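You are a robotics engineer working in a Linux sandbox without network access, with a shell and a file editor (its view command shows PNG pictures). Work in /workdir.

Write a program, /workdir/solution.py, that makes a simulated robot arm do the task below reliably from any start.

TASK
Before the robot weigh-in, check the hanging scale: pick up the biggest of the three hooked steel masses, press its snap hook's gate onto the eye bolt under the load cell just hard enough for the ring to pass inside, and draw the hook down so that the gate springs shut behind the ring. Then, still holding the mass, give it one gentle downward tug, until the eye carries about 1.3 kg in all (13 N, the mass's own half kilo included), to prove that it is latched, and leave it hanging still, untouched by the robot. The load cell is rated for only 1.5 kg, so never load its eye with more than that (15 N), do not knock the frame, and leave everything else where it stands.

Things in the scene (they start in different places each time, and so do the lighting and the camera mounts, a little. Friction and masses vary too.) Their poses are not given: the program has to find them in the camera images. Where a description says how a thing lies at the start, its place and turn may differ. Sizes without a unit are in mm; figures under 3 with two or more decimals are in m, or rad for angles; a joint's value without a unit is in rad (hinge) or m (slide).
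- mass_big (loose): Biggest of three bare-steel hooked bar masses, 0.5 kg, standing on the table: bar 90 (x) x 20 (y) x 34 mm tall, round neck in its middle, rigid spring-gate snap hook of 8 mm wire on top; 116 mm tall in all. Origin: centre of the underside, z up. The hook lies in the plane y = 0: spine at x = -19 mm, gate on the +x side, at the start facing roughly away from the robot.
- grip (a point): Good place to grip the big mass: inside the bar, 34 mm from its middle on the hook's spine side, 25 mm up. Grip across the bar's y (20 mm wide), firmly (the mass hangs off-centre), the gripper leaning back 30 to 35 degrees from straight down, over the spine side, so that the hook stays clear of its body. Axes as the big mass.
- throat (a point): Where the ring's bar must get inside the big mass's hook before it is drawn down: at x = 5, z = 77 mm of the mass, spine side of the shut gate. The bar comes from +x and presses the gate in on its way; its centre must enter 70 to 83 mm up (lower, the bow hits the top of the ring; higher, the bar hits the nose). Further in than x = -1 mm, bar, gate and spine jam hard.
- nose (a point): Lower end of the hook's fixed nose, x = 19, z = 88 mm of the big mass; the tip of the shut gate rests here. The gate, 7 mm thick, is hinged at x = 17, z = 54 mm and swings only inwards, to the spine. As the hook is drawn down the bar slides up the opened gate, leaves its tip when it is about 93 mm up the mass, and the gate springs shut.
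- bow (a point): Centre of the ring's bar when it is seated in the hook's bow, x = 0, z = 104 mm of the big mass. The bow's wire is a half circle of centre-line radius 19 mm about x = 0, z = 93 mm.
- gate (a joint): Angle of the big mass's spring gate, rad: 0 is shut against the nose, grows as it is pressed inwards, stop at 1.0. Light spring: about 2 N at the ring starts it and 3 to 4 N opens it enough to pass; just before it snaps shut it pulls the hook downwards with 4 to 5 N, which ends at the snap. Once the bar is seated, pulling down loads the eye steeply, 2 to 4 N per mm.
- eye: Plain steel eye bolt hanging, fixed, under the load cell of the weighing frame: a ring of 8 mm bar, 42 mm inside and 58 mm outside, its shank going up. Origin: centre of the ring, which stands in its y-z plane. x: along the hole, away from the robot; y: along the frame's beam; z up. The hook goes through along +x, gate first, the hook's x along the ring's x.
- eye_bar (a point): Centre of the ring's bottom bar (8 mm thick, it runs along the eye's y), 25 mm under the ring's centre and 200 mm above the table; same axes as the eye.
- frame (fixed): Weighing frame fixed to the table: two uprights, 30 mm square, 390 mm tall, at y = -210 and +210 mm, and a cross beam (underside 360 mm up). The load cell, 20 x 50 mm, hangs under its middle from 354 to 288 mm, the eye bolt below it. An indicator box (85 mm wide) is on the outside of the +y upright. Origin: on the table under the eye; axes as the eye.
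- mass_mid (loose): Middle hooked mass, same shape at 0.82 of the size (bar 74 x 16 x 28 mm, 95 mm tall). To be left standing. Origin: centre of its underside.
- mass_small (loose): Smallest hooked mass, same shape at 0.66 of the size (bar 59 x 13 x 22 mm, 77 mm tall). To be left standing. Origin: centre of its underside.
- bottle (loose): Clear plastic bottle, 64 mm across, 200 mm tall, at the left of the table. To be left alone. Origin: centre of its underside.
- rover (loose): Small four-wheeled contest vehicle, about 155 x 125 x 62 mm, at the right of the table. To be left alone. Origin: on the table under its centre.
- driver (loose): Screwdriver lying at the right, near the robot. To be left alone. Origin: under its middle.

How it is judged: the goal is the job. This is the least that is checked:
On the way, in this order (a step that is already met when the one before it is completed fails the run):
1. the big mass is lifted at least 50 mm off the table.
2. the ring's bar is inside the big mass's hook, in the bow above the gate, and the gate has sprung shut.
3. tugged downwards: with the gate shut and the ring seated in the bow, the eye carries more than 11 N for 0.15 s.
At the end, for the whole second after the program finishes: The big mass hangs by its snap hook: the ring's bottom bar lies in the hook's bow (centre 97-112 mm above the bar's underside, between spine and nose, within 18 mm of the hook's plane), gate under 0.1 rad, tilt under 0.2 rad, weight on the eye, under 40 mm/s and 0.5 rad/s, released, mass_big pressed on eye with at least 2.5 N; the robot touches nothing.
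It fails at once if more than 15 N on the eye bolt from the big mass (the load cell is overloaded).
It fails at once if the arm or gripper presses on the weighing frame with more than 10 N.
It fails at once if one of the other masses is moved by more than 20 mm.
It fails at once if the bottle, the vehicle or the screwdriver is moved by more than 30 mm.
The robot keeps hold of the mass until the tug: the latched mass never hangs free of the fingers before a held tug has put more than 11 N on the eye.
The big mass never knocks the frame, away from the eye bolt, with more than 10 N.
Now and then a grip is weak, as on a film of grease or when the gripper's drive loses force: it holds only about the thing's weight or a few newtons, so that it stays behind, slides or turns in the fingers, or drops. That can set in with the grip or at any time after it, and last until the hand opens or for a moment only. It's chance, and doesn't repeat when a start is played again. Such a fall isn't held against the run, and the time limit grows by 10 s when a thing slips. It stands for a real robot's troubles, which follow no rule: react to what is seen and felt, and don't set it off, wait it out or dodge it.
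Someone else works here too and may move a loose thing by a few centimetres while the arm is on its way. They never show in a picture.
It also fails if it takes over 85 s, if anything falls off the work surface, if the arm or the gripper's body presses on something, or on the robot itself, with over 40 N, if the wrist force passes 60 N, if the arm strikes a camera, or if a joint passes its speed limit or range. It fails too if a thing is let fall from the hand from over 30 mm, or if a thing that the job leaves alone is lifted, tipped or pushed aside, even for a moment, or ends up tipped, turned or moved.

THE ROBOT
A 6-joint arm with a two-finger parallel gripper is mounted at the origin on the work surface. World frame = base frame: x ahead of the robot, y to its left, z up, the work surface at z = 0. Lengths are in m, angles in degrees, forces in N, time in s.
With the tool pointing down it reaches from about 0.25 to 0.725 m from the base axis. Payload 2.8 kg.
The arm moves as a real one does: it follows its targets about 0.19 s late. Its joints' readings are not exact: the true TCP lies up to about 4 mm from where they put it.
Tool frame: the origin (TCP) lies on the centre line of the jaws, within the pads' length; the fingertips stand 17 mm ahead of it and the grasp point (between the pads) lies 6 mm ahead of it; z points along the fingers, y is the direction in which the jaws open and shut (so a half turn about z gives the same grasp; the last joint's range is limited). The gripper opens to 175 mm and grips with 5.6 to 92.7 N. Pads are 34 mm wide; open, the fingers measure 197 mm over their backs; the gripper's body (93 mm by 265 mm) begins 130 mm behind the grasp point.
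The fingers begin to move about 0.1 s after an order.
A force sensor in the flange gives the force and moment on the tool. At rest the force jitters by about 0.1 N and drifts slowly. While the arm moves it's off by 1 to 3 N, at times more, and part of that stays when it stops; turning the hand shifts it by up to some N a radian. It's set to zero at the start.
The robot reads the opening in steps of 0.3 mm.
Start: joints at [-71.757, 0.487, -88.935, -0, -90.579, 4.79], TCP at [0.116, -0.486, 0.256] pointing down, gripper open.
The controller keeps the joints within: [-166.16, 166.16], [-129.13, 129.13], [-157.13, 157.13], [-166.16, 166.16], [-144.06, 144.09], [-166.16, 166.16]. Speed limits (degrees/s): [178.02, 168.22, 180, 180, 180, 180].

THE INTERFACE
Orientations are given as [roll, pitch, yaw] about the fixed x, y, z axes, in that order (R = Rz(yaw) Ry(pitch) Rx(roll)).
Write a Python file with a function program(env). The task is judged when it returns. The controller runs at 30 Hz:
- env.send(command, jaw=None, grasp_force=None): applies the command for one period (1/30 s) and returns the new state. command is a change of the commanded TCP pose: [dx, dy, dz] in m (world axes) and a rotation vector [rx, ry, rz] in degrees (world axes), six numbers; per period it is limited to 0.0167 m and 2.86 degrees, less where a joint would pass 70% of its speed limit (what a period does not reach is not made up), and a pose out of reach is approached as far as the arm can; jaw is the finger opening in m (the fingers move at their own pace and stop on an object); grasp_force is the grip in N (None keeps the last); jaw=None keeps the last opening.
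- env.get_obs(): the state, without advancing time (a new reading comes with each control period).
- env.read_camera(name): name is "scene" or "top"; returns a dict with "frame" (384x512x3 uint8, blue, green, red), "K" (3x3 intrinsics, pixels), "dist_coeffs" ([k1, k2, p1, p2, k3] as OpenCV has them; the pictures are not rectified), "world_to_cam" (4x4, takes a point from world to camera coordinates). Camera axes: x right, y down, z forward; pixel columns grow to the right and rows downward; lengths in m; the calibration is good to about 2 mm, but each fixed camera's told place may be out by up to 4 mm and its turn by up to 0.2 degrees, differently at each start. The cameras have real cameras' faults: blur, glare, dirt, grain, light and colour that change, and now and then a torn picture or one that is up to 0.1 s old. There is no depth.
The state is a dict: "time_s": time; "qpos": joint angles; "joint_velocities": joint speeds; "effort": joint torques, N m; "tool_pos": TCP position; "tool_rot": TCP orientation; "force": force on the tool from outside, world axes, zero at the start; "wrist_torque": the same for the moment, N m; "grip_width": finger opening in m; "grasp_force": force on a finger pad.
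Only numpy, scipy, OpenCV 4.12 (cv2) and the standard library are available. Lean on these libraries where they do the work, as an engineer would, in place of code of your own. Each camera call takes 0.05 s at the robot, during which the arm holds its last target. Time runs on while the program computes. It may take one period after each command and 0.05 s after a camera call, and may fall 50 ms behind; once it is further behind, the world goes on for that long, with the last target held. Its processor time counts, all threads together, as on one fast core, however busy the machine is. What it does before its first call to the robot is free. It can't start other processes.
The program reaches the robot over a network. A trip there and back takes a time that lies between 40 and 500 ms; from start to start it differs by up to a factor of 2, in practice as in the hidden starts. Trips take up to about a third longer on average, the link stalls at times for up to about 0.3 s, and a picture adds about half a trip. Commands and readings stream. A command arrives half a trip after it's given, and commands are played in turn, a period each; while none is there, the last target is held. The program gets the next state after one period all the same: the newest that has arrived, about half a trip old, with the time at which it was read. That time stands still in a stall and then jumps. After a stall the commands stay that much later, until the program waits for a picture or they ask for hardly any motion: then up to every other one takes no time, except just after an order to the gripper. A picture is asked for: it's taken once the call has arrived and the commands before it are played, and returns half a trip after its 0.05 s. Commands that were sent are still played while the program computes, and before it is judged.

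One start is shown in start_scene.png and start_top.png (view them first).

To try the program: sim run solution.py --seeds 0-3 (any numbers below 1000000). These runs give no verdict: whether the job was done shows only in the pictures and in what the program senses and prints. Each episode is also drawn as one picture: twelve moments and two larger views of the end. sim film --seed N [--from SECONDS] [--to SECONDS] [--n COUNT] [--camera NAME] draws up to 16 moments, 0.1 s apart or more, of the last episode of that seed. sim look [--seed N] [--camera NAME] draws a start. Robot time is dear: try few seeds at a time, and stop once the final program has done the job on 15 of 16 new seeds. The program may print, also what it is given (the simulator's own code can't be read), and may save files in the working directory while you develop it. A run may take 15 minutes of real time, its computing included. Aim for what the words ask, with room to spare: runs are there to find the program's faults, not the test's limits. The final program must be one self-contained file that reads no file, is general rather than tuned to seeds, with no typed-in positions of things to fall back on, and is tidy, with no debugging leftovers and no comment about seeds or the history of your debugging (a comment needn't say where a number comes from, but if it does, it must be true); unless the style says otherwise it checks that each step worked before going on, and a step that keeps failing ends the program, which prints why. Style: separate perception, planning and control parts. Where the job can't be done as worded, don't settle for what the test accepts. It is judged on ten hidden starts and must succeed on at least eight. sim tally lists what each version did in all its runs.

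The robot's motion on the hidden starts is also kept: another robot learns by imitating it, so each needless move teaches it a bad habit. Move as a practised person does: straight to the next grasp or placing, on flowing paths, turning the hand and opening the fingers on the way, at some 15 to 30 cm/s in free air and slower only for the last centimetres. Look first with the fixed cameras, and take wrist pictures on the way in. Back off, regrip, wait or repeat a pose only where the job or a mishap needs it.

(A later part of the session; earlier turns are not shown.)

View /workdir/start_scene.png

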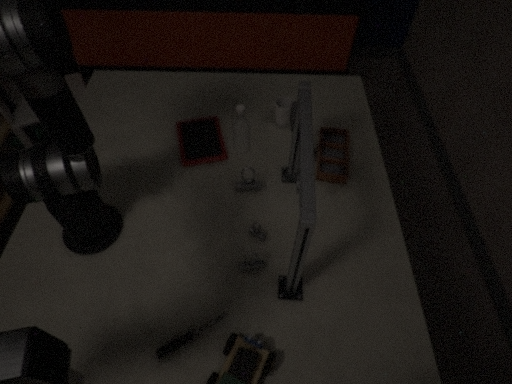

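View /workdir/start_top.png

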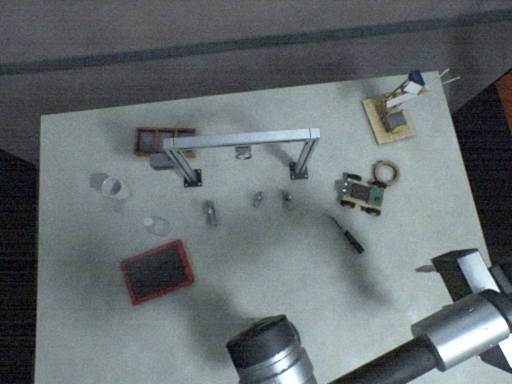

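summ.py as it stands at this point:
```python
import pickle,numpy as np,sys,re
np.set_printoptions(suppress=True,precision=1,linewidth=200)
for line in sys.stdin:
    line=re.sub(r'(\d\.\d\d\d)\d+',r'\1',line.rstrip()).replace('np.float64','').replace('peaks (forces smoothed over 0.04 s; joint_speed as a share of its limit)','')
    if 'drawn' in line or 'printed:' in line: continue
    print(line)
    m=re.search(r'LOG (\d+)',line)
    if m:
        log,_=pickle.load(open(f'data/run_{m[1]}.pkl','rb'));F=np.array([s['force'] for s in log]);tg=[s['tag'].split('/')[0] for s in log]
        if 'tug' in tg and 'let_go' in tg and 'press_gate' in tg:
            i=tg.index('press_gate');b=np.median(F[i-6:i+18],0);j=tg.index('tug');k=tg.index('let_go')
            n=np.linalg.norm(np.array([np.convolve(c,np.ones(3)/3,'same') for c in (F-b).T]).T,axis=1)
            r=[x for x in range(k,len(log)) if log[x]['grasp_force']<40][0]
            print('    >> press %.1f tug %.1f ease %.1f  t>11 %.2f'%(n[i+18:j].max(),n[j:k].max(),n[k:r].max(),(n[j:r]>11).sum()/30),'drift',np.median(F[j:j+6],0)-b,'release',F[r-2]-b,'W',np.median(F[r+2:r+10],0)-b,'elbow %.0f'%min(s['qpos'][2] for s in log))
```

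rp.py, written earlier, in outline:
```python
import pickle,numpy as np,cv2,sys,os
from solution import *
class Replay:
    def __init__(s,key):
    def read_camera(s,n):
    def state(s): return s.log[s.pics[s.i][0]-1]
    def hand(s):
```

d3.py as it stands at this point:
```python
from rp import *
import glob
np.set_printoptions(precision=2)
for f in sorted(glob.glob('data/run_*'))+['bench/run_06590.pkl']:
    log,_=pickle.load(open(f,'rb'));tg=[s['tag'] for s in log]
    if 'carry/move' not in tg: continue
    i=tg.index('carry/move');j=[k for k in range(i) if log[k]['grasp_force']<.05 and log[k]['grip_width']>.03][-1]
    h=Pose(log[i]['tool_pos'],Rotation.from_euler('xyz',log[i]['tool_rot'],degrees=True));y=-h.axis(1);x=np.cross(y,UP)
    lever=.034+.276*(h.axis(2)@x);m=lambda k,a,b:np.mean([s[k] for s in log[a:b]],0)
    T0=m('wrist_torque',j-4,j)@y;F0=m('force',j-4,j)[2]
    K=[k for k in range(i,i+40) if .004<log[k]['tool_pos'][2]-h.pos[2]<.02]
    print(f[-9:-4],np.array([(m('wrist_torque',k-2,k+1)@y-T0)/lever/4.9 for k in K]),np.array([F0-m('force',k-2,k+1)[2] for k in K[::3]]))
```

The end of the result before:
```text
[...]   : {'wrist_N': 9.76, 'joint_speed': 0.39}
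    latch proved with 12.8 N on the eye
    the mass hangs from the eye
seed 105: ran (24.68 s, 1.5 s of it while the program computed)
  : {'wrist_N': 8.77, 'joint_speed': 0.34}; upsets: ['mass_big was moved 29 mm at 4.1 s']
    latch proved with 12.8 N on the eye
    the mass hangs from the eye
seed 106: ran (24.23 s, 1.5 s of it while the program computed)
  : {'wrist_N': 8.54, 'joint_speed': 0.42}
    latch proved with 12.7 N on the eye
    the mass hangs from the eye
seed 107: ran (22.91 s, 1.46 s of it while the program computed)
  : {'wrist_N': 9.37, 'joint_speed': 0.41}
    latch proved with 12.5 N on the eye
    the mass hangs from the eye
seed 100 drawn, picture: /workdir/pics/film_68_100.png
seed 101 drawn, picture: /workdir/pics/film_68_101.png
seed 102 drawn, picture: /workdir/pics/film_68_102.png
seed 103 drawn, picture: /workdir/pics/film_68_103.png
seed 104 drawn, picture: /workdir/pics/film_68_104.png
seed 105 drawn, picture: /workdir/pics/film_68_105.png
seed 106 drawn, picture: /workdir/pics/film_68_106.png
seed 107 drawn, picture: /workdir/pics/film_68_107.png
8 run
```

```bash
cd /workdir; sim film --seed 102 --from 8 --to 14 --n 12; sim run dev0.py --seeds 102 | python3 summ.py; ls -t pics | head -3
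```

```text
picture: /workdir/pics/part_2_102.png
seed 102: ran (24.56 s, 1.45 s of it while the program computed)
  : {'wrist_N': 9.48, 'joint_speed': 0.34}; upsets: ['mass_big was moved 26 mm at 4.9 s']
    survey [0.552 0.199 0.    ] 0.493 [(0.436), (0.413)]
    follow [-24.694   8.714   0.    ] 0.439
    opening 0.056 -147.000
    share 1.055
    aim [-0.656 -1.437  0.    ] 0.337 [-0.853 -1.061 -3.520] 0.428 0.336
    touch 0.025
    latch proved with 12.4 N on the eye
    [-1.165 -1.711 12.196] [-0.000  0.103]
    hang [ 0.815  0.855 96.    ] 0.358
    hang [ 0.406  0.828 96.    ] 0.344
    the mass hangs from the eye
    LOG 07556
    >> press 4.6 tug 12.5 ease 12.8  t>11 1.27 drift [ 0.4 -0.1 -0.4] release [ 1.3 -0.4  4.2] W [ 0.3 -0.1  5.1] elbow -141
1 run
film_69_102.png
part_2_102.png
film_68_107.png
```

View /workdir/pics/part_2_102.png

```bash
cd /workdir; sim run solution.py --seeds 108-115 | grep -v "printed:\|drawn" | sed 's/peaks (forces.*limit)//'; python3 - <<'E'
import cv2,numpy as np,glob
def sheet(files,name):
    o=[]
    for f in files:
        im=cv2.imread(f);a=cv2.resize(im[20:200,90:240],None,fx=2,fy=2,interpolation=cv2.INTER_CUBIC);b=im[715:1075,780:1080];c=im[760:1120,150:450]
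        t=np.hstack([a,b,c]).astype(np.float32);t=np.hstack([np.clip(x*230/np.percentile(x,98),0,255) for x in (a*1.,b*1.,c*1.)]).astype(np.uint8);cv2.putText(t,f[-7:-4],(5,20),0,.7,(0,0,255),2);o.append(t)
    cv2.imwrite(name,np.vstack([np.hstack(o[i:i+2]) for i in range(0,8,2)]))
sheet([f'pics/film_68_{k}.png' for k in range(100,108)],'pics/s1.png')
sheet([glob.glob(f'pics/film_*_{k}.png')[0] for k in range(108,116)],'pics/s2.png')
E
```

View /workdir/pics/s1.png

View /workdir/pics/s2.png

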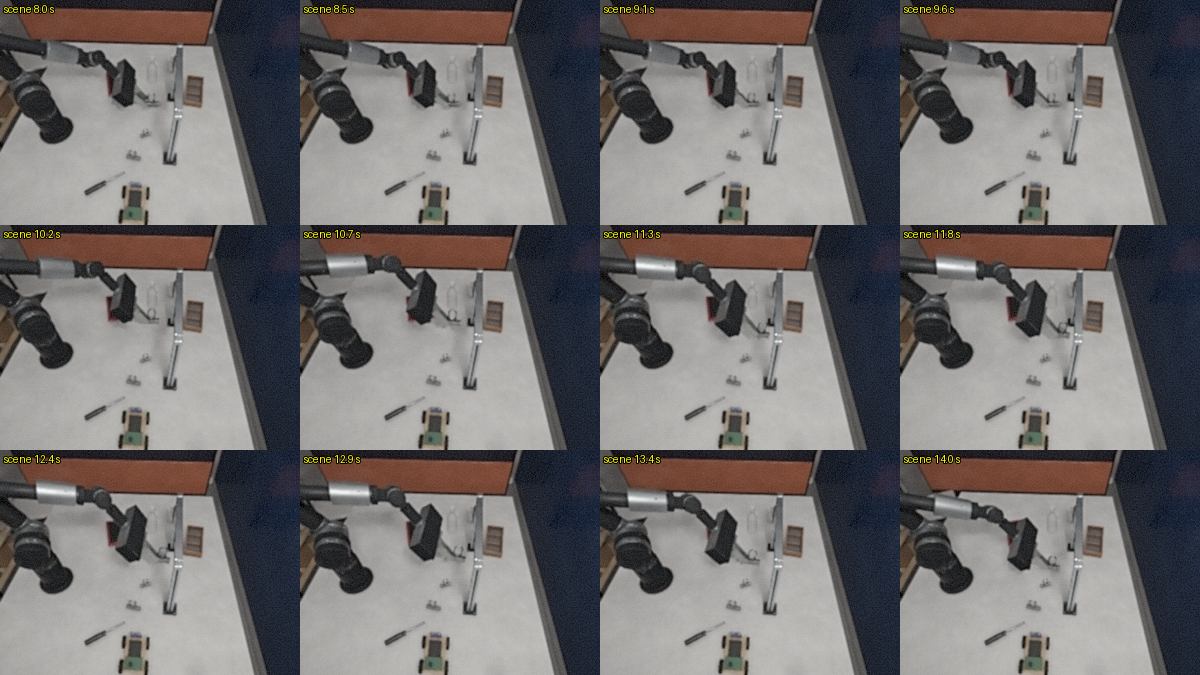

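```text
seed 108: ran (23.47 s, 1.52 s of it while the program computed)
  : {'wrist_N': 9.21, 'joint_speed': 0.55}; upsets: ['mass_big was moved 27 mm at 4.1 s']
    latch proved with 12.6 N on the eye
    the mass hangs from the eye
seed 109: ran (23.91 s, 1.47 s of it while the program computed)
  : {'wrist_N': 9.66, 'joint_speed': 0.32}
    latch proved with 12.6 N on the eye
    the mass hangs from the eye
seed 110: ran (25.53 s, 1.53 s of it while the program computed)
  : {'wrist_N': 8.35, 'joint_speed': 0.41}
    latch proved with 12.5 N on the eye
    the mass hangs from the eye
seed 111: ran (23.16 s, 1.48 s of it while the program computed)
  : {'wrist_N': 9.28, 'joint_speed': 0.5}
    latch proved with 12.5 N on the eye
    the mass hangs from the eye
seed 112: ran (23.62 s, 1.44 s of it while the program computed)
  : {'wrist_N': 8.77, 'joint_speed': 0.46}
    latch proved with 12.7 N on the eye
    the mass hangs from the eye
seed 113: ran (22.63 s, 1.44 s of it while the program computed)
  : {'wrist_N': 9.79, 'joint_speed': 0.32}
    latch proved with 12.7 N on the eye
    the mass hangs from the eye
seed 114: ran (24.41 s, 1.4 s of it while the program computed)
  : {'wrist_N': 8.6, 'joint_speed': 0.37}
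    latch proved with 12.5 N on the eye
    the mass hangs from the eye
seed 115: ran (23.56 s, 1.46 s of it while the program computed)
  : {'wrist_N': 10.23, 'joint_speed': 0.3}
    latch proved with 12.5 N on the eye
    the mass hangs from the eye
8 run
```

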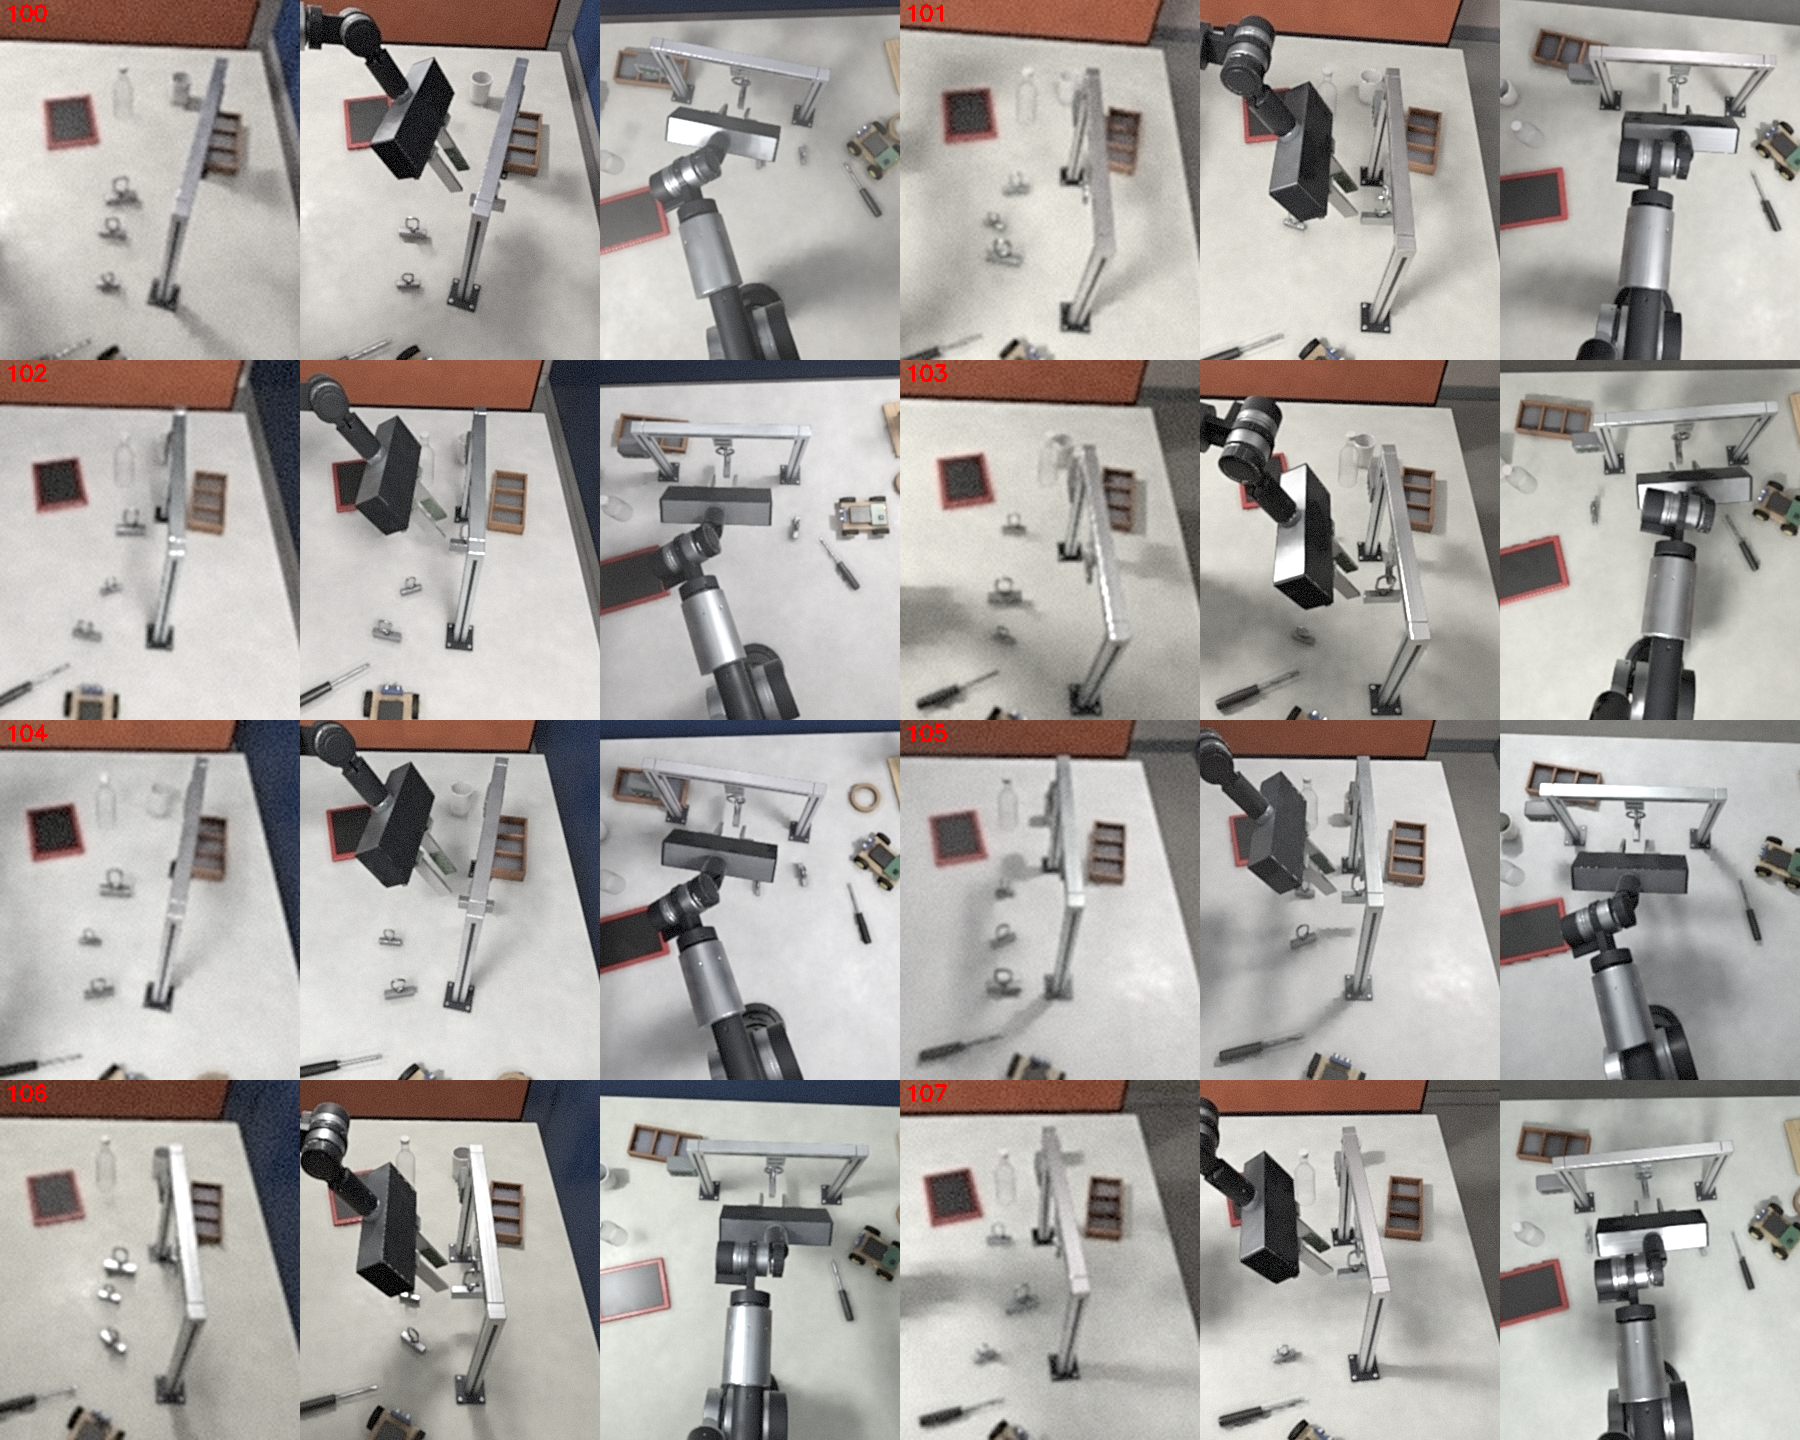

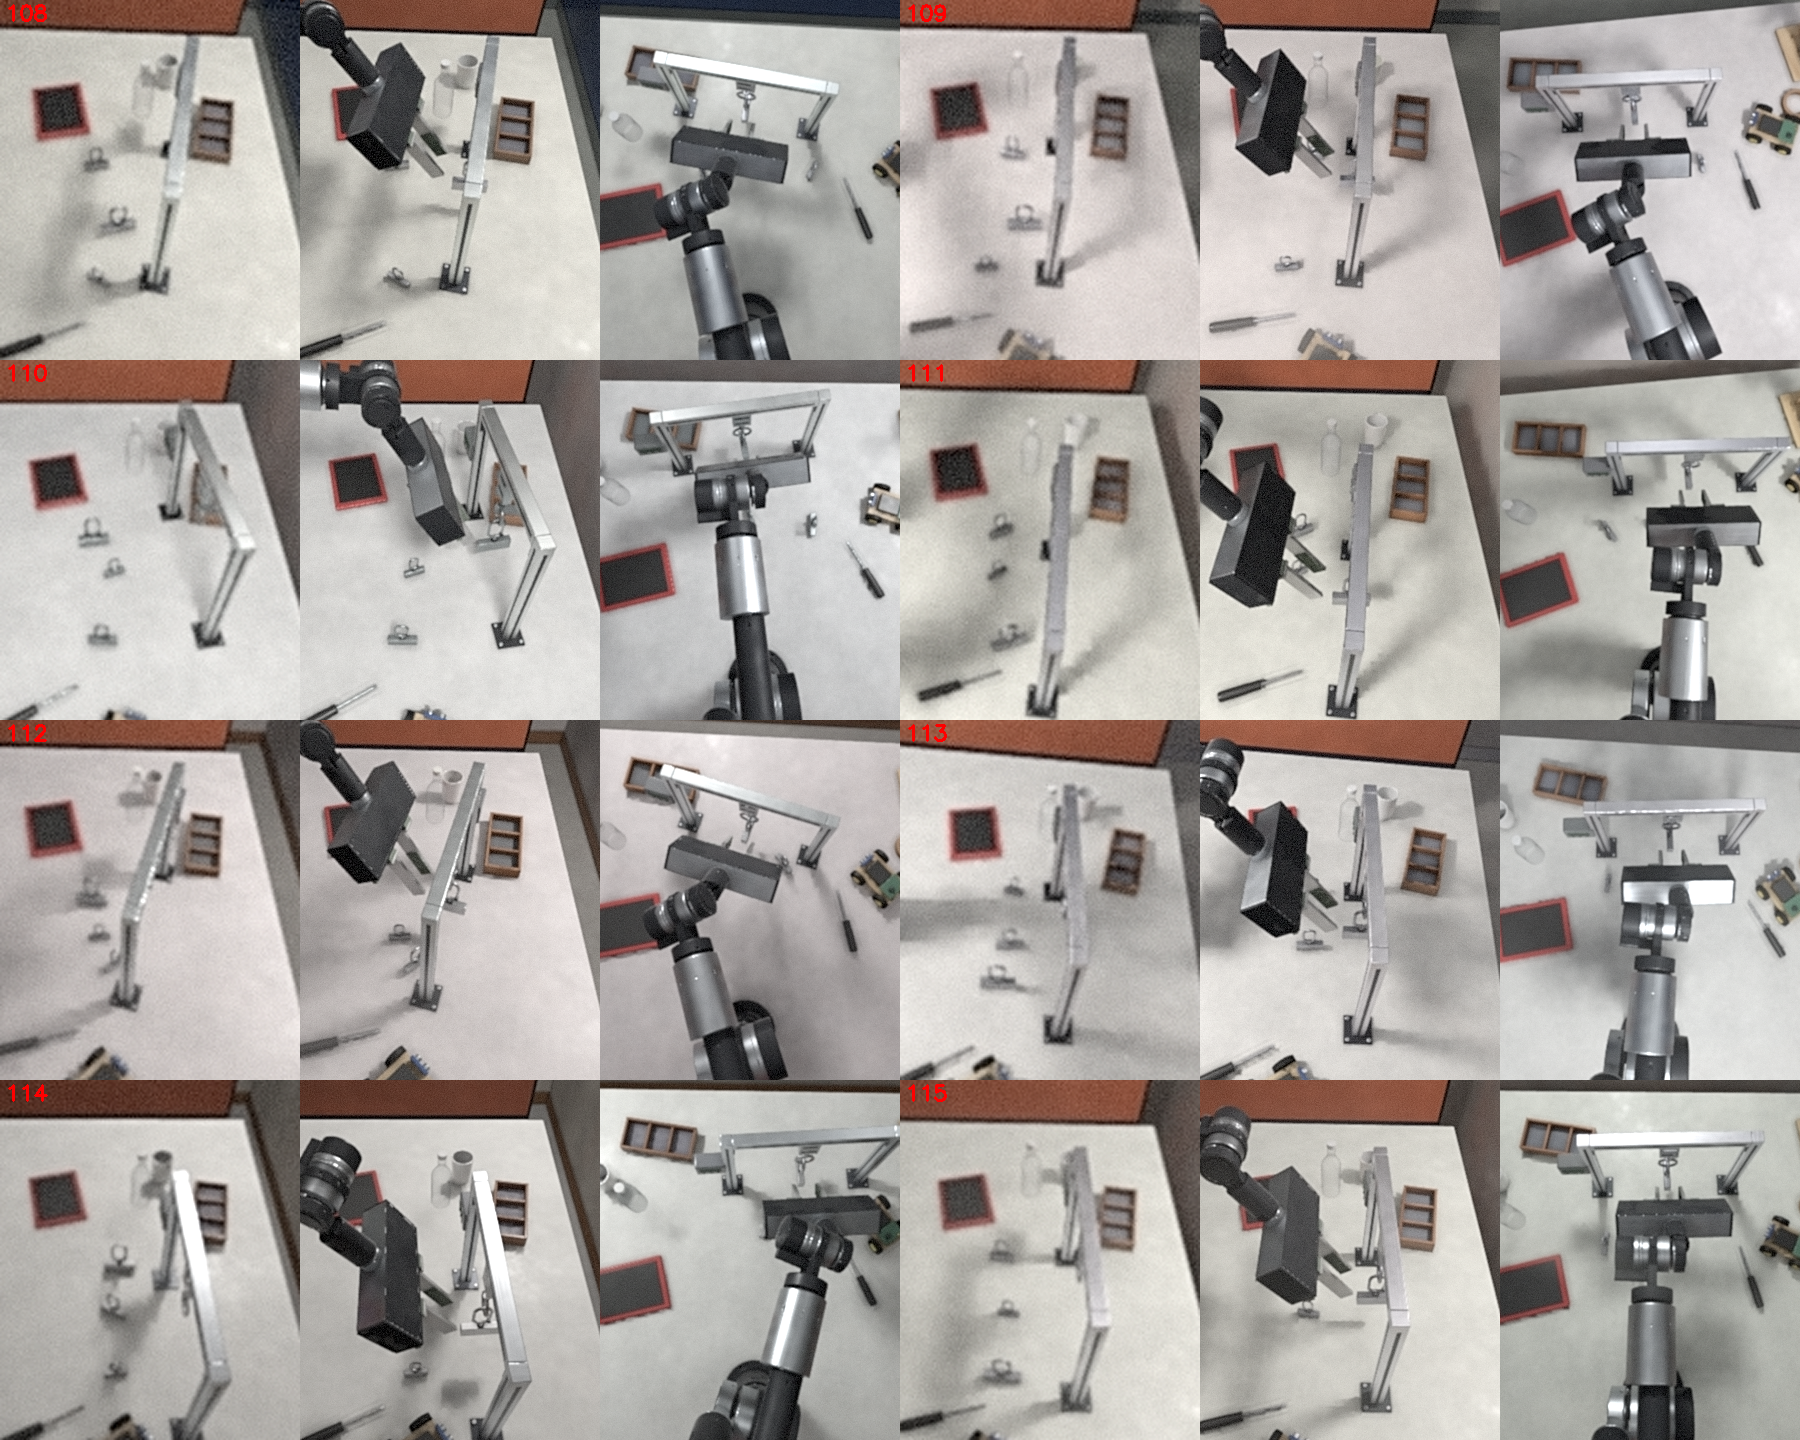

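```bash
cd /workdir; sim tally | tail -12; grep -n -i "dbg\|seed\|pickle\|open(\|environ" solution.py; python3 - <<'E'
import ast,re
s=open('/workdir/solution.py').read();t=ast.parse(s)
names={n.name for n in ast.walk(t) if isinstance(n,(ast.FunctionDef,ast.ClassDef))}|set(re.findall(r'^\s*([A-Z_]{3,}) =',s,re.M))
print('unused:',[n for n in names if len(re.findall(r'\b'+n+r'\b',s))<2],len(s.splitlines()))
E
sed -n 1,30p solution.py
```

```text
version 4, e2.py: 2 runs, on seeds 1,7; peak wrist force 10 N, highest fall 0 mm, largest shift of a thing to be left alone 0 mm
version 5, dev.py: 4 runs, on seeds 0,2-4; peak wrist force 14 N, highest fall 0 mm, largest shift of a thing to be left alone 0 mm
version 6, dev.py: 4 runs, on seeds 2-3,5-6; peak wrist force 10 N, highest fall 0 mm, largest shift of a thing to be left alone 0 mm
version 7, dev.py: 2 runs, on seeds 2,7; peak wrist force 9 N, highest fall 0 mm, largest shift of a thing to be left alone 0 mm
version 8, dev.py: 12 runs, on seeds 8-19; peak wrist force 23 N, highest fall 1 mm, largest shift of a thing to be left alone 130 mm
version 9, dev.py: 3 runs, on seeds 10,13,18; peak wrist force 54 N, highest fall 0 mm, largest shift of a thing to be left alone 1 mm
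version 10, dev.py: 5 runs, on seeds 0,5-6,14,17; peak wrist force 16 N, highest fall 1 mm, largest shift of a thing to be left alone 115 mm
version 11, dev0.py: 1 runs, on seeds 18; peak wrist force 10 N, highest fall 0 mm, largest shift of a thing to be left alone 0 mm
version 12, dev.py: 4 runs, on seeds 0,5,14,17; peak wrist force 15 N, highest fall 1 mm, largest shift of a thing to be left alone 27 mm
version 13, dev.py: 2 runs, on seeds 5,14; peak wrist force 14 N, highest fall 1 mm, largest shift of a thing to be left alone 0 mm
version 14, solution.py as it stands: 16 runs, on seeds 100-115; peak wrist force 14 N, highest fall 0 mm, largest shift of a thing to be left alone 0 mm
version 15, dev0.py: 1 runs, on seeds 102; peak wrist force 10 N, highest fall 0 mm, largest shift of a thing to be left alone 0 mm
unused: ['program', '__mul__'] 960
"""Hang the biggest hooked mass on the load cell's eye and prove the latch with one tug.

Perception matches edge models of the frame and the masses to the two fixed cameras.
Planning turns the poses found into hand poses and curved paths.
Control follows them and feels the gate, the tug and the release with the wrist sensor.
Units are m, rad, N and s.
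"""
import itertools
from collections import deque, namedtuple
from contextlib import suppress

import cv2
import numpy as np
from scipy.interpolate import BPoly
from scipy.optimize import minimize
from scipy.spatial.distance import cdist
from scipy.spatial.transform import Rotation

cv2.setNumThreads(1)

MM = 1e-3
UP = np.array([0.0, 0.0, 1.0])
PERIOD = 1 / 30


class Failure(Exception):
    """The job cannot go on."""


class Mishap(Exception):
```

```bash
cd /workdir; cat > cl.py <<'E'
from rp import *
import glob
from scipy.signal import lfilter
bar=grid(span(.045,.005),span(.01,.005),[0,.017,.034])
def gap(hands,ih,nbs):
    fing=grid(span(.017,.0085),[-.021,.021],np.linspace(-.12,.017,20));body=grid(span(.046,.023),span(.132,.012),[-.124])
    pts=np.vstack([ih.apply(bar),fing,body]);N=np.vstack([p.apply(s.points) for s,p in nbs]);R=np.concatenate([s.radii for s,p in nbs])
    return min((cdist(h.apply(pts),N)-R).min() for h in hands)*1e3
out=[]
for f in sorted(glob.glob('data/run_*')):
    r=Replay(f[-9:-4]);e=Eyes(r);fs=e.find_masses(e.find_frame())
    L=[s for s in r.log if s['tag'].startswith('carry')][:75]
    if not L: continue
    H=[Pose(s['tool_pos'],Rotation.from_euler('xyz',s['tool_rot'],degrees=True)) for s in L]
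    y=-H[0].axis(1);m=Pose(H[0].apply(PAD_CENTRE),Rotation.from_rotvec(UP*np.arctan2(-y[0],y[1])))*Pose(-GRIP_POINT)
    out.append(round(gap(H,H[0].inv()*m,list(zip(MASSES[1:],[x.pose for x in fs[1:]])))))
print('logged',sorted(out))
rng=np.random.default_rng(0);G=[]
for i in range(150):
    F=Pose.planar(rng.uniform(.6,.71),rng.uniform(-.1,.12),rng.uniform(-.26,.26));m=Pose.planar(rng.uniform(.44,.52),rng.uniform(-.2,.2),rng.uniform(-.35,.35))
    sd=np.sign(F.pos[1]-m.pos[1]);nb=m*Pose.planar(rng.uniform(-.05,.05),sd*rng.uniform(.05,.08),rng.uniform(-.4,.4))
    g=plan_grasp(m)[1];ih=g.inv()*m;goal=mass_at_eye(F,CLEAR)*ih.inv();T=trajectory(g,goal,.22,carry_bends(g,goal,F),(.014,0));T+=[T[-1]]*10
    P=lfilter([.25],[1,-.75],np.array([t.pos-g.pos for t in T]),axis=0)+g.pos
    H=[Pose(p,T[max(k-3,0)].rot) for k,p in enumerate(P)];G.append((gap(H,ih,[(MASSES[1],nb)]),gap(H[:1],ih,[(MASSES[1],nb)])))
G=np.array(G);print(G[np.argsort(G[:,0])][:15].T)
E
OMP_NUM_THREADS=1 python3 cl.py
```

```text
logged [30, 35, 38, 39, 44, 47, 49, 49, 50, 51, 52, 53, 55, 56, 58, 58, 79, 89, 92, 139]
[[ 9.2 13.2 13.3 13.5 14.4 14.8 15.2 15.4 15.7 15.9 16.4 17.1 17.6 18.7 18.8]
 [ 9.2 13.2 13.4 13.5 14.5 14.8 15.2 15.5 15.7 16.  16.4 17.3 17.6 18.8 19. ]]
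```

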